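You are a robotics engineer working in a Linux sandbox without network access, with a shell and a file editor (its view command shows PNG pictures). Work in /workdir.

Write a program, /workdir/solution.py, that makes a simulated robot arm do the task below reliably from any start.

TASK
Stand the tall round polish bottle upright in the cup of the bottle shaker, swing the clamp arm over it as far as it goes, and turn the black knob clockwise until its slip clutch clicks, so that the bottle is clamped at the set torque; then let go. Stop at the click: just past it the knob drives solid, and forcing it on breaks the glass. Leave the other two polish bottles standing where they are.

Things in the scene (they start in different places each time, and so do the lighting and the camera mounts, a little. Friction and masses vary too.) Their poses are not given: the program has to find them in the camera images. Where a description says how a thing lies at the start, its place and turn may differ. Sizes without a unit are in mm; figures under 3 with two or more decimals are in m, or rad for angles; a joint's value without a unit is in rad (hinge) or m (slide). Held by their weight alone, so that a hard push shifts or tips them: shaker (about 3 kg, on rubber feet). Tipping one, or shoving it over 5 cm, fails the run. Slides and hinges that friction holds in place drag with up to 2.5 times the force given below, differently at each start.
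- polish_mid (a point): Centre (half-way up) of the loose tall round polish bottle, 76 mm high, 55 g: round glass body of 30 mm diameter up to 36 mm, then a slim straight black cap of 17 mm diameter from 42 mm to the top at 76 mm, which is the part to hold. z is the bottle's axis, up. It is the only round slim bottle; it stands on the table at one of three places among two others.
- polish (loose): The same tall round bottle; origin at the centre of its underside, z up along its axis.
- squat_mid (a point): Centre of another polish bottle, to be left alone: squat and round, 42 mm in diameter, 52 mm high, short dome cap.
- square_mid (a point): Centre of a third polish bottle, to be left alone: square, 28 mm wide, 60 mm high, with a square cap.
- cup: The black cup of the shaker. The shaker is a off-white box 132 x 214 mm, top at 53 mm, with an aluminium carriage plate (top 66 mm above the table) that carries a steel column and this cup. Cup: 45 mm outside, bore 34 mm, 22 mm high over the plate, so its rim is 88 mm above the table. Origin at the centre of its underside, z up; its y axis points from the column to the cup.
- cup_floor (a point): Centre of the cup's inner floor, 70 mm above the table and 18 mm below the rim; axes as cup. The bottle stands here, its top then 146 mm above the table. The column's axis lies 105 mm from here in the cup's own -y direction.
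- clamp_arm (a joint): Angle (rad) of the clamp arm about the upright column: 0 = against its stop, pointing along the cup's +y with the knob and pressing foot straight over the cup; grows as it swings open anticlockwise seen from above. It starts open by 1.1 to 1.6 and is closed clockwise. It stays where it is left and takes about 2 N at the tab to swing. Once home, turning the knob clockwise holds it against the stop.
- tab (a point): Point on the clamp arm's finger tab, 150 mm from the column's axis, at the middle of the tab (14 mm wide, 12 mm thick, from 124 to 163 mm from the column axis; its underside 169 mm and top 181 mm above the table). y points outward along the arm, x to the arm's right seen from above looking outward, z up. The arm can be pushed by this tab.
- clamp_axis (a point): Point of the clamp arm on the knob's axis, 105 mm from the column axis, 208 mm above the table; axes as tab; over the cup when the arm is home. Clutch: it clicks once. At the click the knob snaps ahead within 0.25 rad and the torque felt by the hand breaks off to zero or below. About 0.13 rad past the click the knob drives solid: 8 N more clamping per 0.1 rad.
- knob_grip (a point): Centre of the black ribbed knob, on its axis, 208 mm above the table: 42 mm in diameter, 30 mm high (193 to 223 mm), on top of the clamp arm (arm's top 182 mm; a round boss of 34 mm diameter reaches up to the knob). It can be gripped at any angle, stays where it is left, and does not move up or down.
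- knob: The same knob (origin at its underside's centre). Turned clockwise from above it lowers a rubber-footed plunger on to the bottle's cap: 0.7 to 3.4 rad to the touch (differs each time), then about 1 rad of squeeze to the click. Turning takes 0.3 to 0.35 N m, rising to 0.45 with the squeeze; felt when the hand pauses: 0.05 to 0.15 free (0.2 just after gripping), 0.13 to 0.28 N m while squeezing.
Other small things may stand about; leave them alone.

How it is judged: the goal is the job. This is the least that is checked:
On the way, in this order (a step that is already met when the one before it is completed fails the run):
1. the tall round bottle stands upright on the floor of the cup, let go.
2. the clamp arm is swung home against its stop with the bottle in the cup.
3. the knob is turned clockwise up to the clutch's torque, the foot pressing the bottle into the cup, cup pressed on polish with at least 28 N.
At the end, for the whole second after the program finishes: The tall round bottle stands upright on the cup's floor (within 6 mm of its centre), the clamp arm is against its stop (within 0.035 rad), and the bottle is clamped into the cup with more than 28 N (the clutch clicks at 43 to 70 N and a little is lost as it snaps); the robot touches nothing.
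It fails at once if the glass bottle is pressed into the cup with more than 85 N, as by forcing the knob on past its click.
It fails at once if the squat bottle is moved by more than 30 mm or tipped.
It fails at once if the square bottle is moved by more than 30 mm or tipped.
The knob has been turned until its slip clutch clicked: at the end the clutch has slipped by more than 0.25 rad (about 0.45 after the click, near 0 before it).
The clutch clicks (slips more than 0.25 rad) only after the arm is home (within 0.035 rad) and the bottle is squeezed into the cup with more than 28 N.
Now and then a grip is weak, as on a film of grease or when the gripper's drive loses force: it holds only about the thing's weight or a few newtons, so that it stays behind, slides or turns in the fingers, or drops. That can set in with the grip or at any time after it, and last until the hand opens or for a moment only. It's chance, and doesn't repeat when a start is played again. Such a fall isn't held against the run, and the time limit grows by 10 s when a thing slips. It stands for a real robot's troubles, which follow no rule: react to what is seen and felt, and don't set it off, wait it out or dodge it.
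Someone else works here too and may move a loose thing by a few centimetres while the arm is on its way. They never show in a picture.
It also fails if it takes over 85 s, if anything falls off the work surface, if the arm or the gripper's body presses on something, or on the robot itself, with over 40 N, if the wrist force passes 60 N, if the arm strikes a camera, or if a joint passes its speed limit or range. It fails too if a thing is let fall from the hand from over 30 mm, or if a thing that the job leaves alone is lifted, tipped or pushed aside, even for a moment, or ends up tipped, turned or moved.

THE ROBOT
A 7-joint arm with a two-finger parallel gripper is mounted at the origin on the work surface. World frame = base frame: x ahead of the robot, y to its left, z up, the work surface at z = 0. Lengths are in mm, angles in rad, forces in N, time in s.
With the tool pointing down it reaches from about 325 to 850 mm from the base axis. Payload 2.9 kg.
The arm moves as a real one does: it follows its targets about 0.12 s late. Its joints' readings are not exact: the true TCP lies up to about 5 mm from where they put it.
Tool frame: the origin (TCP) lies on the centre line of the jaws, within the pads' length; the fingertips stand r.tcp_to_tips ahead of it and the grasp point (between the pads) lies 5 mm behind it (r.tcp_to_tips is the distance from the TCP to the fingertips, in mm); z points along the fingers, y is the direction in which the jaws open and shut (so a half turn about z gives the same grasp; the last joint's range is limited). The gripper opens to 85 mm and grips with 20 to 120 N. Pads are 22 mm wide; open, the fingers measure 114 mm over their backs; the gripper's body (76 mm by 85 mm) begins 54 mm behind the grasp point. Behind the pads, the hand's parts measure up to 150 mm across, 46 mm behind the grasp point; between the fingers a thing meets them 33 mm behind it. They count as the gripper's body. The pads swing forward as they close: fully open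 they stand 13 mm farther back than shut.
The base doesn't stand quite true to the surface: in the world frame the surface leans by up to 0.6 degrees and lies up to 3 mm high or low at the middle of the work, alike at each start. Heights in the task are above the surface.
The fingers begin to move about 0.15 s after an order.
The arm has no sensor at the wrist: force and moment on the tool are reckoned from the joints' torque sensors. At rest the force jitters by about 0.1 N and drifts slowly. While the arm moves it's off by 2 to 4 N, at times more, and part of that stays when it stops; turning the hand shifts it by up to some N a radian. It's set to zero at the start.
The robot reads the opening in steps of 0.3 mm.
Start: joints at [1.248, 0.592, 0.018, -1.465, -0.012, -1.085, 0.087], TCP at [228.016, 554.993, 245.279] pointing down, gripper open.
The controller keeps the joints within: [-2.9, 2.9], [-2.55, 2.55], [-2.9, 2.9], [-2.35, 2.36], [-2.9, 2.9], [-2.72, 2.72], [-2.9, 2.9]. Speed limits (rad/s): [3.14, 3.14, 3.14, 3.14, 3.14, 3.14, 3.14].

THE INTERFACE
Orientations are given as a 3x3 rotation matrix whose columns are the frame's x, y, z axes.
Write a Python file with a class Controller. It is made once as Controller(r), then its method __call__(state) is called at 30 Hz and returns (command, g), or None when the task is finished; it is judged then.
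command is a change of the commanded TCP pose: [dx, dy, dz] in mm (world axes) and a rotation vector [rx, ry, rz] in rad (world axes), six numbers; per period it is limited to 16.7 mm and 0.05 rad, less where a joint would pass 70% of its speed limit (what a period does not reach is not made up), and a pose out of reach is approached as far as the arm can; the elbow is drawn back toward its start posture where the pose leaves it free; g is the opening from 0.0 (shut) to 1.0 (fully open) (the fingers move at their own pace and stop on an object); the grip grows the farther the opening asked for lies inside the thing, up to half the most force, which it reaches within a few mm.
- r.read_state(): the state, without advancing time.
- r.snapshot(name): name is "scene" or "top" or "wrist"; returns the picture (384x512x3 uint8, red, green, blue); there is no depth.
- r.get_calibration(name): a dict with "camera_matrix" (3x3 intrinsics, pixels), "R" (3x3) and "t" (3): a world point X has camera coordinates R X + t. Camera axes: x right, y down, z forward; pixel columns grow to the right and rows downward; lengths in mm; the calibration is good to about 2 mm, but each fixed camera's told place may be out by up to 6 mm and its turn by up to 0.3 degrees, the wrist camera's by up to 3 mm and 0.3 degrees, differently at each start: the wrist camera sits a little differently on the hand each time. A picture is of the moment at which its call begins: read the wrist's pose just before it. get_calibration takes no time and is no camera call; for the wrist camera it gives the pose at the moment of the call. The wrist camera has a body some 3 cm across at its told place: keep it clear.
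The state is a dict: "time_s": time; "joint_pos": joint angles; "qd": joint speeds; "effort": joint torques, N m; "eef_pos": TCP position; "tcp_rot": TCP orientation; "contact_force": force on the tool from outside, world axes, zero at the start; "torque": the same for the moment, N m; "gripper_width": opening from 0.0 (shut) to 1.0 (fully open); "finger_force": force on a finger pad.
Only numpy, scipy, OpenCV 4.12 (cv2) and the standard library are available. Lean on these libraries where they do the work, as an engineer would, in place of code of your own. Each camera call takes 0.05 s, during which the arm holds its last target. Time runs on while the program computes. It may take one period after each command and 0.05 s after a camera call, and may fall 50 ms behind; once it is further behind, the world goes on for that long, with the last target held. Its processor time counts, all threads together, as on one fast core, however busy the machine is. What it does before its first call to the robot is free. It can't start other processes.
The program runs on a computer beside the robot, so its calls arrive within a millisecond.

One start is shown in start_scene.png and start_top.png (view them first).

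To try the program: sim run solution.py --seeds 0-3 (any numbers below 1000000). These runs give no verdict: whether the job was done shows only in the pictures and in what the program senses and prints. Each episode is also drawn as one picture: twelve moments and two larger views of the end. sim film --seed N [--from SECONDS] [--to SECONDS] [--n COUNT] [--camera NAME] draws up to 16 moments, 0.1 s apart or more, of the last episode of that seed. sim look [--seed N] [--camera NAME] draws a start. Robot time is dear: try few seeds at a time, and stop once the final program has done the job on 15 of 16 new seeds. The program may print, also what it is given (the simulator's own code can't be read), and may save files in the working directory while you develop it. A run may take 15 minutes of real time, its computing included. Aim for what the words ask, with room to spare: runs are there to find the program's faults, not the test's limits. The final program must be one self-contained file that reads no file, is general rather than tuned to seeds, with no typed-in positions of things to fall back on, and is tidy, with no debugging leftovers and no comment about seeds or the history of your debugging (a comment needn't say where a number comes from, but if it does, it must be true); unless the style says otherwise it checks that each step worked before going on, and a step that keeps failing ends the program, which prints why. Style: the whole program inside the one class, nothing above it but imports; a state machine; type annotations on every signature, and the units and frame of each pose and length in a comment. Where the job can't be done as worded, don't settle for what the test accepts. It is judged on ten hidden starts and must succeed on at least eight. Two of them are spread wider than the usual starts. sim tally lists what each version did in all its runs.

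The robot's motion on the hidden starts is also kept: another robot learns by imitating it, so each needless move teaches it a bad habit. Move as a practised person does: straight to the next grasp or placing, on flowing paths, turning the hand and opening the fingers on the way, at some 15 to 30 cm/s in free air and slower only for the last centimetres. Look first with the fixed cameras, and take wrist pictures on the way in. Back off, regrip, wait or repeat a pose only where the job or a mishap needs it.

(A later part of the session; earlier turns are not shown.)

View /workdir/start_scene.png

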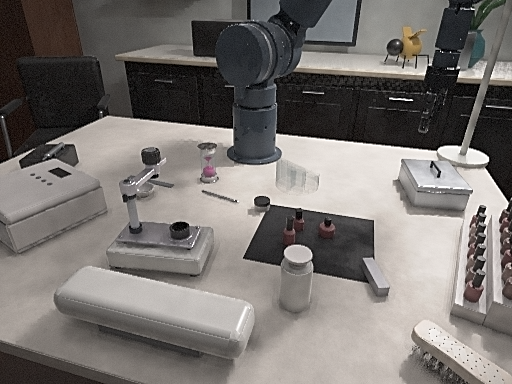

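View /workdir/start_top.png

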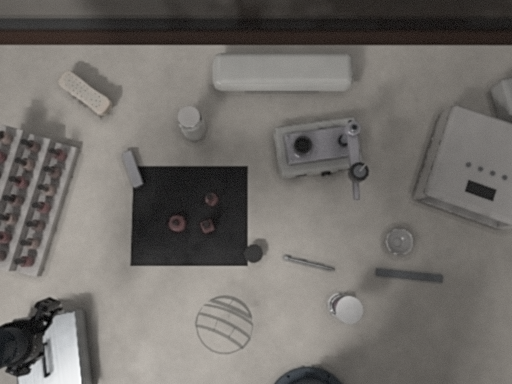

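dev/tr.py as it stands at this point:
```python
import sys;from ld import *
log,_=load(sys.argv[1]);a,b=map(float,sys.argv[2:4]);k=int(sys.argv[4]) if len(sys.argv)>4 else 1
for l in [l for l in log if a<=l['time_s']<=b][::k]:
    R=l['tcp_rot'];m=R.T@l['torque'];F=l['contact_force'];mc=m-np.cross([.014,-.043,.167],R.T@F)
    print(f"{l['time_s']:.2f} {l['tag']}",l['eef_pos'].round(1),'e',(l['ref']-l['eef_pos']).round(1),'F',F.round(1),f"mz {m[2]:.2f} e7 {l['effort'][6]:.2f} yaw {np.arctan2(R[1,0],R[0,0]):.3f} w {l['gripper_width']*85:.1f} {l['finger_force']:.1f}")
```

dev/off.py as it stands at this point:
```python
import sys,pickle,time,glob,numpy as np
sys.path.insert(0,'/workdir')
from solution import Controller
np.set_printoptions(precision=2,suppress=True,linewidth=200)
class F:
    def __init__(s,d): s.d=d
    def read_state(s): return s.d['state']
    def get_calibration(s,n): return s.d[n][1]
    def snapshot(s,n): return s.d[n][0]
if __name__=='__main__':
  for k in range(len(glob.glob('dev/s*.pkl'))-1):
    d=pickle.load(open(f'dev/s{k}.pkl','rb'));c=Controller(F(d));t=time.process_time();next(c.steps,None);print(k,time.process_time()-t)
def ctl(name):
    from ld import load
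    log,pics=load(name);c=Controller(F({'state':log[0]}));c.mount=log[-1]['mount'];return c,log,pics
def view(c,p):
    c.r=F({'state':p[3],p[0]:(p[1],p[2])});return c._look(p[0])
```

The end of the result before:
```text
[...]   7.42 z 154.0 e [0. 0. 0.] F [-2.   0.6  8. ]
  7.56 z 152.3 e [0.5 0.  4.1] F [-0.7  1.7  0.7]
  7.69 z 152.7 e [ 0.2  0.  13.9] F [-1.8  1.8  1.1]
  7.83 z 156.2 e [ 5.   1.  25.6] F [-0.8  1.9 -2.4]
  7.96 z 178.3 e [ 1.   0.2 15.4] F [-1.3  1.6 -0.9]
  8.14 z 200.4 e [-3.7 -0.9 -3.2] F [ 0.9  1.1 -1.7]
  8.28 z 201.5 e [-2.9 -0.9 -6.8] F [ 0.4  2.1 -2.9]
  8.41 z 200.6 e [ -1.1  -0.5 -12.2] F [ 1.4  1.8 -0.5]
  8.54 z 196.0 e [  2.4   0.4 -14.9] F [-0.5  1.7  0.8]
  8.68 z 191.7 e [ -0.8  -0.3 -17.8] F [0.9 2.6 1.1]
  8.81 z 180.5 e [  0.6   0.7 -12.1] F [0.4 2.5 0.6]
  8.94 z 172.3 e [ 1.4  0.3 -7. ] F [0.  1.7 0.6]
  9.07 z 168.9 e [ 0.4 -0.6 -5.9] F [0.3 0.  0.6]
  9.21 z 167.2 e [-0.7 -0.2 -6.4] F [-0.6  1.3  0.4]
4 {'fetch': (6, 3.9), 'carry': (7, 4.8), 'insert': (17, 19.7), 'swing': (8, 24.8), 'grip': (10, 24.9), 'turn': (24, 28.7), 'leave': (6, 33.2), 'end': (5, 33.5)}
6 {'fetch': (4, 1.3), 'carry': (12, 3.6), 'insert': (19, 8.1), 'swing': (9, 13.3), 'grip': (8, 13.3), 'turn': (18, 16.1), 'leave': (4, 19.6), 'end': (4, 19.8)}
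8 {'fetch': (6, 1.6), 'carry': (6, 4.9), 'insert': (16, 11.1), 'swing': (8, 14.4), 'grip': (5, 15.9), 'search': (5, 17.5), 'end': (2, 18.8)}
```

```bash
cd /workdir && python3 dev/tr.py r8 13.3 15.9 1 | cut -c1-140; cat > dev/h3.py <<'E'
from off import *
import io,contextlib,cv2
rows=[]
for n in sys.argv[1:]:
    c,log,pics=ctl('r'+n)
    I=[l for l in log if l['tag']=='insert'];t0=[l for l in log if l['tag']=='carry'][0];t1=I[0]['time_s']
    c.held=np.r_[0,0,t0['eef_pos'][2]];cup=np.r_[I[3]['goal'][:2],88];o=[]
    for p in pics:
        t=p[3]['time_s']
        if p[0]!='wrist' or t<t0['time_s'] or t>t1: continue
        v=view(c,p);f=c._fit_circle(v,cup,22.25,-1,4.0,9,True)
        if f is None: continue
        m=c._project(v,f[0]);K=6;im=cv2.getRectSubPix(p[1][:,:,::-1].copy(),(80,80),tuple(m));im=cv2.resize((255*(im/255)**.7).astype(np.uint8),None,fx=K,fy=K,interpolation=cv2.INTER_CUBIC)
        for r,z,col in((22.25,0,(0,255,0)),(17,0,(0,255,255)),(22.25,-22,(255,0,0))):
            for q in c._project(v,f[0]+np.c_[r*c._unit(np.arange(36)*np.pi/18),np.full(36,z)]): cv2.circle(im,tuple(((q-m+40)*K).astype(int)),1,col,-1)
        o.append(im)
    rows.append(np.hstack((o+[o[0]*0]*4)[:4]))
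cv2.imwrite('dev/m.png',np.vstack(rows))
E
python3 dev/h3.py 4 8 6
```

View /workdir/dev/m.png

```text
13.32 swing [421.6 -81.4 239. ] e [ -4.1  -0.  -25.8] F [2.7 0.6 1.6] mz -0.25 e7 -0.54 yaw 1.962 w 84.9 0.0
13.41 swing [419.7 -83.1 230.6] e [ -2.2   2.1 -22.7] F [2.7 1.5 0.8] mz -0.21 e7 -0.60 yaw 1.968 w 84.9 0.0
13.44 swing [418.7 -83.6 226.6] e [ -1.2   2.9 -24. ] F [2.9 1.4 0.6] mz -0.28 e7 -0.52 yaw 1.968 w 84.9 0.0
13.47 swing [418.4 -84.1 223.1] e [ -0.9   3.7 -25.7] F [2.6 0.1 1.2] mz -0.26 e7 -0.53 yaw 1.966 w 84.9 0.0
13.51 swing [418.7 -84.5 219.2] e [ -1.2   4.6 -26.8] F [2.8 0.2 3.1] mz -0.23 e7 -0.59 yaw 1.965 w 84.9 0.0
13.54 swing [418.9 -85.  214.3] e [ -1.4   5.6 -26.4] F [3.3 0.3 1.2] mz -0.22 e7 -0.58 yaw 1.964 w 84.9 0.0
13.57 swing [418.7 -85.1 208.5] e [ -1.1   6.4 -24.6] F [2.7 0.4 2. ] mz -0.22 e7 -0.62 yaw 1.963 w 84.9 0.0
13.61 swing [418.4 -84.6 202.6] e [ -0.8   6.8 -22.1] F [2.7 0.1 1.7] mz -0.22 e7 -0.59 yaw 1.963 w 84.9 0.0
13.64 swing [418.1 -84.  197. ] e [ -0.5   7.3 -19. ] F [ 3.5  1.2 -0. ] mz -0.26 e7 -0.51 yaw 1.963 w 84.9 0.0
13.68 swing [417.7 -83.2 191.6] e [ -0.2   8.  -15.5] F [ 3.7  0.7 -0.4] mz -0.30 e7 -0.33 yaw 1.963 w 84.9 0.0
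13.71 swing [417.2 -82.3 186.7] e [  0.1   8.9 -11.8] F [ 2.1 -0.4 -0.9] mz -0.19 e7 -0.11 yaw 1.963 w 84.9 0.0
13.74 swing [416.9 -81.3 182.5] e [ 0.2  9.8 -8.3] F [0.9 0.  0.4] mz -0.08 e7 0.34 yaw 1.964 w 84.9 0.0
13.78 swing [416.7 -79.9 179.2] e [-0.1 10.9 -5.3] F [ 3.3  1.  -0. ] mz -0.26 e7 1.29 yaw 1.965 w 84.9 0.0
13.81 swing [416.6 -78.2 176.5] e [-0.5 12.1 -2.7] F [ 3.6  1.3 -0.8] mz -0.25 e7 1.08 yaw 1.964 w 84.9 0.0
13.84 swing [416.4 -76.2 174.5] e [-0.9 13.5 -0.7] F [ 3.1 -0.2  0.1] mz -0.26 e7 1.13 yaw 1.962 w 84.9 0.0
13.88 swing [416.1 -73.9 173.1] e [-1.3 15.   0.7] F [ 2.9 -1.6 -0.9] mz -0.26 e7 1.15 yaw 1.961 w 84.9 0.0
13.91 swing [415.8 -71.2 172.4] e [-1.7 16.6  1.4] F [ 3.4  0.7 -0.4] mz -0.26 e7 1.12 yaw 1.961 w 84.9 0.0
13.94 swing [415.5 -68.  172.1] e [-2.1 18.1  1.7] F [ 2.5  0.3 -0.4] mz -0.19 e7 1.08 yaw 1.960 w 84.9 0.0
13.97 swing [415.1 -64.6 172. ] e [-2.4 19.8  1.8] F [ 2.8 -6.9  0.2] mz 0.05 e7 1.00 yaw 1.958 w 84.9 3.4
14.01 swing [414.5 -61.2 171.8] e [-2.3 21.8  2. ] F [ 3.4 -4.3  2.9] mz -0.20 e7 1.11 yaw 1.958 w 84.9 2.0
14.04 swing [413.9 -57.3 171.4] e [-2.  23.3  2.4] F [ 3.1 -4.8  4.5] mz -0.08 e7 0.99 yaw 1.958 w 84.9 2.2
14.07 swing [413.4 -52.7 170.9] e [-1.7 24.2  2.9] F [ 2.1 -5.2  3.6] mz 0.03 e7 0.93 yaw 1.958 w 84.9 2.1
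14.11 swing [412.9 -47.6 170.5] e [-1.1 24.7  3.3] F [ 3.4 -4.6  4.9] mz -0.01 e7 0.92 yaw 1.959 w 84.9 2.1
14.14 swing [412.4 -42.3 170.2] e [-0.5 24.9  3.6] F [ 4.5 -6.1  3.1] mz -0.09 e7 1.02 yaw 1.959 w 84.9 2.1
14.18 swing [412.  -36.8 169.9] e [ 0.3 25.   3.9] F [ 5.6 -4.3  2.6] mz -0.08 e7 1.04 yaw 1.959 w 84.9 2.0
14.21 swing [411.5 -31.3 169.6] e [ 1.5 24.8  4.2] F [ 4.6 -4.1  1. ] mz -0.04 e7 1.00 yaw 1.959 w 84.9 1.6
14.24 swing [411.  -25.7 169.4] e [ 2.7 24.5  4.4] F [ 3.2 -5.4  0.1] mz 0.02 e7 0.90 yaw 1.959 w 84.9 1.5
14.28 swing [410.8 -20.2 169.4] e [ 3.8 24.   4.4] F [ 1.7 -7.1  0.4] mz 0.04 e7 0.89 yaw 1.959 w 84.9 1.3
14.31 swing [410.9 -14.7 169.4] e [ 4.7 23.3  4.4] F [ 2.6 -3.4 -1. ] mz 0.03 e7 0.91 yaw 1.960 w 84.9 1.3
14.34 swing [411.   -9.2 169.5] e [ 5.7 22.5  4.3] F [ 3.6 -6.  -0.2] mz -0.07 e7 0.98 yaw 1.960 w 84.9 1.5
14.38 swing [411.2  -4.  169.5] e [ 6.8 21.6  4.3] F [ 5.1 -5.  -1.5] mz -0.04 e7 0.97 yaw 1.960 w 84.9 1.8
14.41 swing [411.4   1.1 169.7] e [ 7.9 20.8  4.2] F [ 6.  -5.8 -1.1] mz -0.04 e7 0.96 yaw 1.961 w 84.9 2.0
14.44 swing [411.3   5.8 169.7] e [ 9.4 20.1  4.1] F [ 4.5 -4.2  0. ] mz 0.05 e7 0.86 yaw 1.961 w 84.9 1.9
14.47 swing [411.8  10.4 170. ] e [10.4 19.5  3.9] F [ 3.8 -3.4 -2.1] mz 0.03 e7 0.88 yaw 1.961 w 84.9 2.0
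14.51 swing [413.4  14.9 170.3] e [10.5 19.   3.5] F [ 1.8 -5.3 -3.6] mz 0.06 e7 0.83 yaw 1.961 w 84.9 2.0
14.54 swing [415.2  19.3 170.4] e [10.5 18.4  3.5] F [ 0.9 -3.7 -3.7] mz 0.03 e7 0.87 yaw 1.962 w 84.9 2.0
14.57 swing [417.3  23.7 170.3] e [10.3 17.9  3.5] F [-0.4 -3.8 -3.5] mz -0.11 e7 0.99 yaw 1.962 w 84.9 2.1
14.61 swing [419.5  28.1 170.4] e [10.1 17.4  3.4] F [ 0.  -2.7 -3.7] mz -0.24 e7 1.12 yaw 1.962 w 84.9 2.0
14.64 swing [421.4  32.3 170.4] e [10.2 16.9  3.4] F [-1.5 -3.7 -1.9] mz -0.15 e7 1.04 yaw 1.962 w 84.9 2.0
14.68 swing [423.5  36.3 170.4] e [10.4 16.7  3.4] F [-2.5 -3.5 -2.1] mz -0.10 e7 0.99 yaw 1.961 w 84.9 2.1
14.71 swing [425.7  40.1 170.3] e [10.6 16.5  3.5] F [-2.5 -4.5 -2.1] mz -0.22 e7 1.11 yaw 1.961 w 84.9 2.1
14.74 swing [428.   43.9 170.2] e [10.6 16.3  3.6] F [-2.4 -3.4 -0.8] mz -0.30 e7 1.18 yaw 1.961 w 84.9 2.1
14.78 swing [430.5  47.7 170.2] e [10.7 16.1  3.6] F [-3.6 -0.1 -0.3] mz -0.19 e7 1.07 yaw 1.961 w 84.9 2.1
14.81 swing [433.   51.3 170.1] e [10.9 15.9  3.7] F [-4.1 -1.3  0.8] mz -0.19 e7 1.08 yaw 1.961 w 84.9 2.1
14.84 swing [435.4  54.7 170.1] e [11.2 15.9  3.7] F [-3.4 -0.7 -0.2] mz -0.25 e7 1.13 yaw 1.960 w 84.9 2.1
14.88 swing [437.9  58.  170.1] e [11.7 15.8  3.7] F [-3.7 -1.7  1.2] mz -0.23 e7 1.09 yaw 1.959 w 84.9 2.1
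14.91 swing [440.3  61.3 170.1] e [12.1 15.8  3.7] F [-3.3 -1.4  0.7] mz -0.25 e7 1.13 yaw 1.958 w 84.9 2.1
14.94 swing [442.8  64.4 170.2] e [12.7 15.8  3.6] F [-1.9 -0.9  1.6] mz -0.29 e7 1.16 yaw 1.957 w 84.9 2.1
14.97 swing [445.2  67.4 170.6] e [13.5 15.9  3.2] F [-1.9 -1.  -1.3] mz -0.20 e7 1.04 yaw 1.955 w 84.9 2.0
15.01 swing [447.6  70.2 171.3] e [14.3 16.   2.5] F [-2.8 -3.  -3.5] mz -0.08 e7 0.94 yaw 1.953 w 84.9 2.0
15.04 swing [450.5  73.2 172.2] e [14.7 15.9  1.6] F [-1.7 -3.6 -4.2] mz -0.17 e7 1.02 yaw 1.952 w 84.9 2.1
15.07 swing [453.9  76.6 172.9] e [14.8 15.3  0.9] F [-1.8 -5.1 -1.2] mz -0.14 e7 1.00 yaw 1.951 w 84.9 1.7
15.11 swing [457.7  80.5 173.4] e [14.5 14.1  0.4] F [-0.8 -3.4 -0.8] mz -0.03 e7 0.90 yaw 1.951 w 84.9 1.7
15.14 swing [461.5  84.4 173.6] e [14.2 12.8  0.2] F [ 0.6 -4.3  0.2] mz -0.04 e7 0.91 yaw 1.951 w 84.9 1.7
15.18 swing [465.2  88.  173.7] e [14.  11.6  0.1] F [ 0.4 -4.3 -0.8] mz 0.05 e7 0.82 yaw 1.951 w 84.9 1.8
15.21 swing [468.8  91.2 173.7] e [13.9 10.7  0.1] F [ 0.9 -4.8  0.1] mz 0.03 e7 0.83 yaw 1.950 w 84.9 1.9
15.24 swing [472.3  93.8 173.7] e [13.6 10.1  0.1] F [ 0.6 -5.5  2. ] mz 0.08 e7 0.80 yaw 1.950 w 84.9 2.1
15.28 swing [475.8  96.1 173.7] e [13.1  9.5  0.1] F [ 0.4 -5.4  2.9] mz 0.10 e7 0.79 yaw 1.951 w 84.9 2.2
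15.31 swing [479.3  98.4 173.6] e [12.4  8.8  0.2] F [-1.3 -5.7  2.5] mz 0.26 e7 0.59 yaw 1.950 w 84.9 2.4
15.34 swing [482.6 100.6 173.6] e [11.5  7.8  0.2] F [-0.  -5.7  3.3] mz 0.12 e7 0.73 yaw 1.950 w 84.9 2.5
15.38 swing [485.8 102.7 173.5] e [10.6  6.9  0.3] F [ 0.9 -5.5  2.3] mz 0.03 e7 0.79 yaw 1.950 w 84.9 2.6
15.41 swing [488.8 104.5 173.4] e [9.6 5.9 0.4] F [ 1.5 -4.9  4.4] mz -0.02 e7 0.85 yaw 1.950 w 84.9 2.6
15.44 swing [491.5 106.2 173.3] e [8.8 5.1 0.5] F [ 0.4 -4.8  4.8] mz 0.05 e7 0.80 yaw 1.951 w 84.9 2.7
15.47 swing [493.9 107.6 173.2] e [8.2 4.4 0.6] F [-0.9 -5.   4.8] mz 0.15 e7 0.69 yaw 1.951 w 84.9 2.7
15.51 swing [496.1 108.8 173.1] e [7.9 4.  0.7] F [-1.  -3.8  4.6] mz 0.15 e7 0.69 yaw 1.951 w 84.9 2.7
15.54 swing [498.  109.9 173.1] e [-1.5 -0.2  0. ] F [-1.2 -5.2  4.2] mz 0.13 e7 0.73 yaw 1.951 w 84.9 2.7
15.57 swing [499.8 110.7 173. ] e [-3.4 -1.1  0.1] F [-0.9 -4.5  4.7] mz 0.12 e7 0.69 yaw 1.950 w 84.9 2.7
15.61 swing [501.5 111.5 172.9] e [-5.4 -1.9  0.4] F [ 0.8 -3.5  4.3] mz 0.05 e7 0.58 yaw 1.951 w 84.9 2.6
15.64 grip [501.4 112.  172.4] e [-5.8 -2.5  1.3] F [ 1.7 -1.2  0.1] mz -0.07 e7 0.11 yaw 1.953 w 84.9 0.5
15.68 grip [500.1 112.6 172.2] e [-5.2 -3.2  2.4] F [-0.4 -0.9 -2.4] mz -0.17 e7 -0.29 yaw 1.954 w 84.9 0.0
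15.71 grip [500.6 113.8 172.6] e [-6.7 -4.6  3.3] F [ 4.1 -0.4  0. ] mz -0.28 e7 -0.70 yaw 1.956 w 84.9 0.2
15.74 grip [500.3 114.3 172.6] e [-7.4 -5.2  5.3] F [4.9 0.6 0.5] mz -0.29 e7 -0.50 yaw 1.959 w 84.9 0.0
15.78 grip [498.5 114.1 171.8] e [-6.7 -5.1  8.8] F [3.4 0.4 0. ] mz -0.28 e7 -0.57 yaw 1.961 w 84.9 0.0
15.81 grip [496.8 113.9 171.2] e [-6.1 -5.1 13. ] F [4.5 1.6 0.1] mz -0.33 e7 -0.49 yaw 1.963 w 84.9 0.0
15.84 grip [495.  113.2 171.6] e [-5.1 -4.5 17.1] F [ 4.1  0.8 -1.4] mz -0.36 e7 -0.48 yaw 1.964 w 84.9 0.0
15.88 grip [493.5 111.9 173.3] e [-4.3 -3.4 20.6] F [ 4.3  1.9 -2.5] mz -0.35 e7 -0.50 yaw 1.965 w 84.9 0.0
DBG  circle 22.25 [612.4  99.7  88.9] 0.92 [597.9 245.  176.9]
DBG  circle 22.25 [612.4  98.8  88.5] 0.98 [599.8 205.2 181.4]
DBG  circle 22.25 [613.2  99.1  89.8] 0.98 [603.3 155.5 186.4]
DBG  circle 22.25 [592.   92.2  86.4] 0.92 [468.2 206.  168.3]
DBG  circle 22.25 [590.9  95.   89.1] 1.0 [498.4 178.8 178.4]
DBG  circle 22.25 [591.1  95.6  90. ] 0.92 [528.1 150.4 184.8]
DBG  circle 22.25 [591.3  95.8  89.4] 0.94 [550.1 129.  189.5]
DBG  circle 22.25 [582.4  70.1  86.7] 0.94 [507.  221.  174.4]
DBG  circle 22.25 [582.5  70.3  87. ] 1.0 [520.7 180.4 177.8]
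DBG  circle 22.25 [582.8  71.5  88.6] 0.96 [540.9 143.6 185.3]
DBG  circle 22.25 [583.   71.1  88. ] 1.0 [556.2 116.4 192.5]
```

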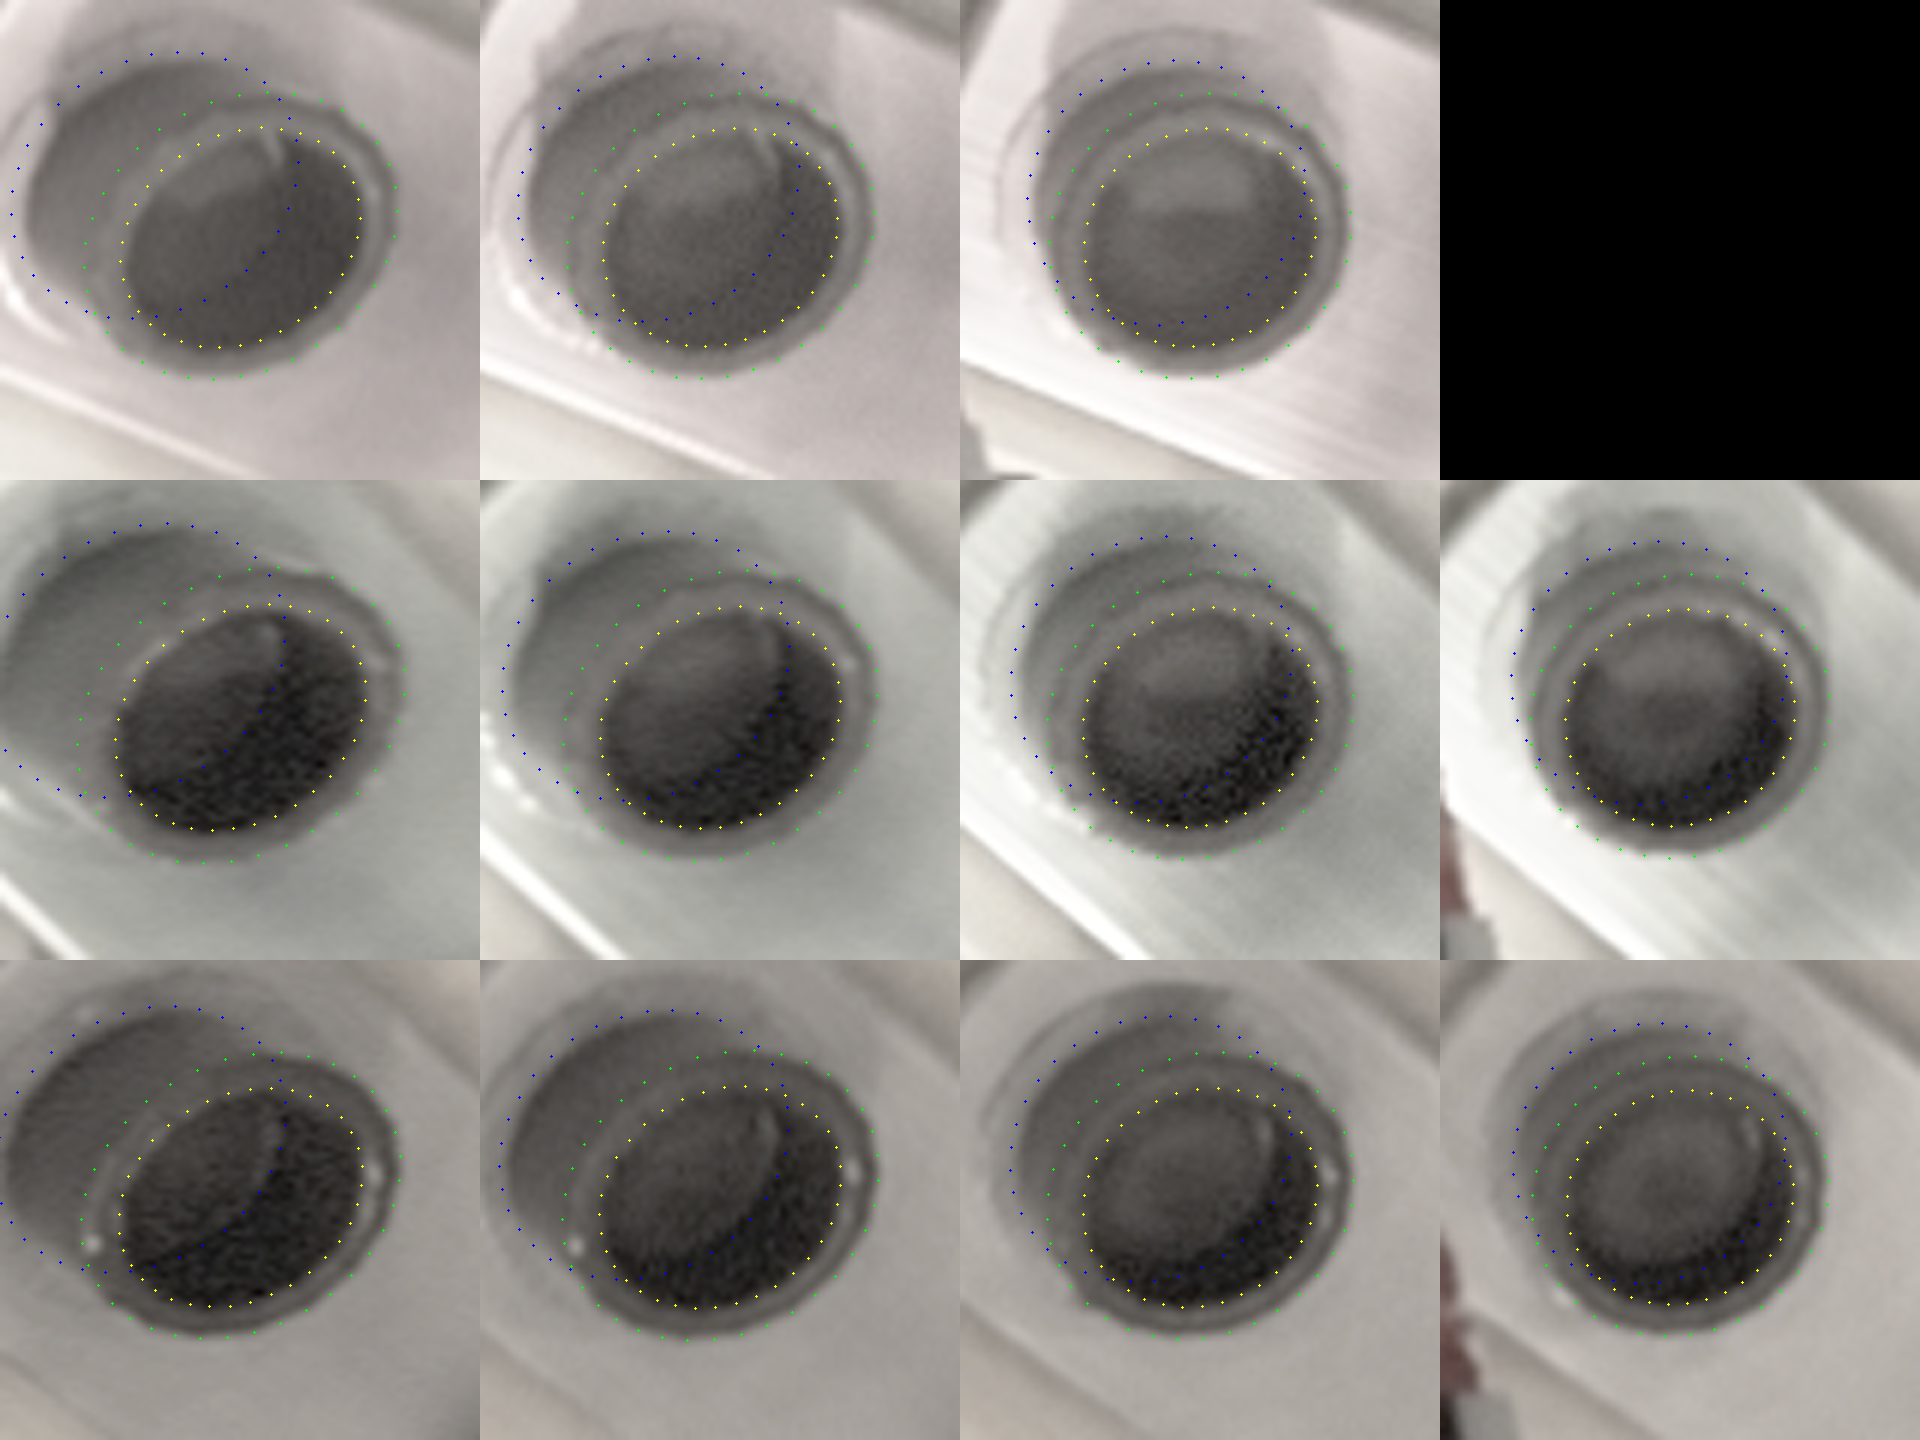

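```bash
cd /workdir && cat > dev/h4.py <<'E'
from off import *
import io,contextlib,cv2
rows=[]
for n,cup,hx in (('4',[612.7,98.8,88.4],1.4),('8',[591.2,95.6,88.9],.2),('6',[582.9,71,87.7],-.1)):
    c,log,pics=ctl('r'+n);cup=np.array(cup)
    I=[l for l in log if l['tag']=='insert'];t0=[l for l in log if l['tag']=='carry'][0];t1=I[0]['time_s'];t2=I[-1]['time_s']
    o=[];P=[p for p in pics if t1-.15<p[3]['time_s']<t2][:2]+[p for p in pics if t2<p[3]['time_s']][:2]
    for p in P:
        v=view(c,p);print(n,p[3]['time_s'],v['tcp'])
        m=c._project(v,cup);K=6;im=cv2.getRectSubPix(p[1][:,:,::-1].copy(),(80,80),tuple(m));im=cv2.resize((255*(im/255)**.7).astype(np.uint8),None,fx=K,fy=K,interpolation=cv2.INTER_CUBIC)
        b=v['tcp']+v['rot']@[hx,0,t0['eef_pos'][2]] if p[3]['time_s']<t2 else cup-[0,0,18]
        for ce,r,z,col in((cup,22.25,0,(0,255,0)),(cup,22.25,-22,(255,0,0)),(b,15,0,(0,255,255)),(b,15,36,(255,255,0))):
            for q in c._project(v,ce+np.c_[r*c._unit(np.arange(36)*np.pi/18),np.full(36,z)]): cv2.circle(im,tuple(((q-m+40)*K).astype(int)),1,col,-1)
        o.append(im)
    rows.append(np.hstack((o+[o[0]*0]*4)[:4]))
cv2.imwrite('dev/m.png',np.vstack(rows))
E
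python3 dev/h4.py
```

View /workdir/dev/m.png

```text
4 5.975 [608.48 124.01 190.92]
4 8.1917 [612.08  97.36 185.67]
4 20.5583 [605.56  94.59 216.7 ]
4 20.8417 [578.13  83.2  242.24]
8 5.975 [568.05 113.31 192.79]
8 8.025 [592.35  95.42 189.84]
8 11.9083 [585.2   95.02 213.45]
8 12.1917 [568.49  73.45 243.14]
6 5.5583 [568.79  96.1  197.57]
6 8.9083 [580.39  70.29 208.4 ]
6 9.1917 [558.95  53.29 238.94]
```

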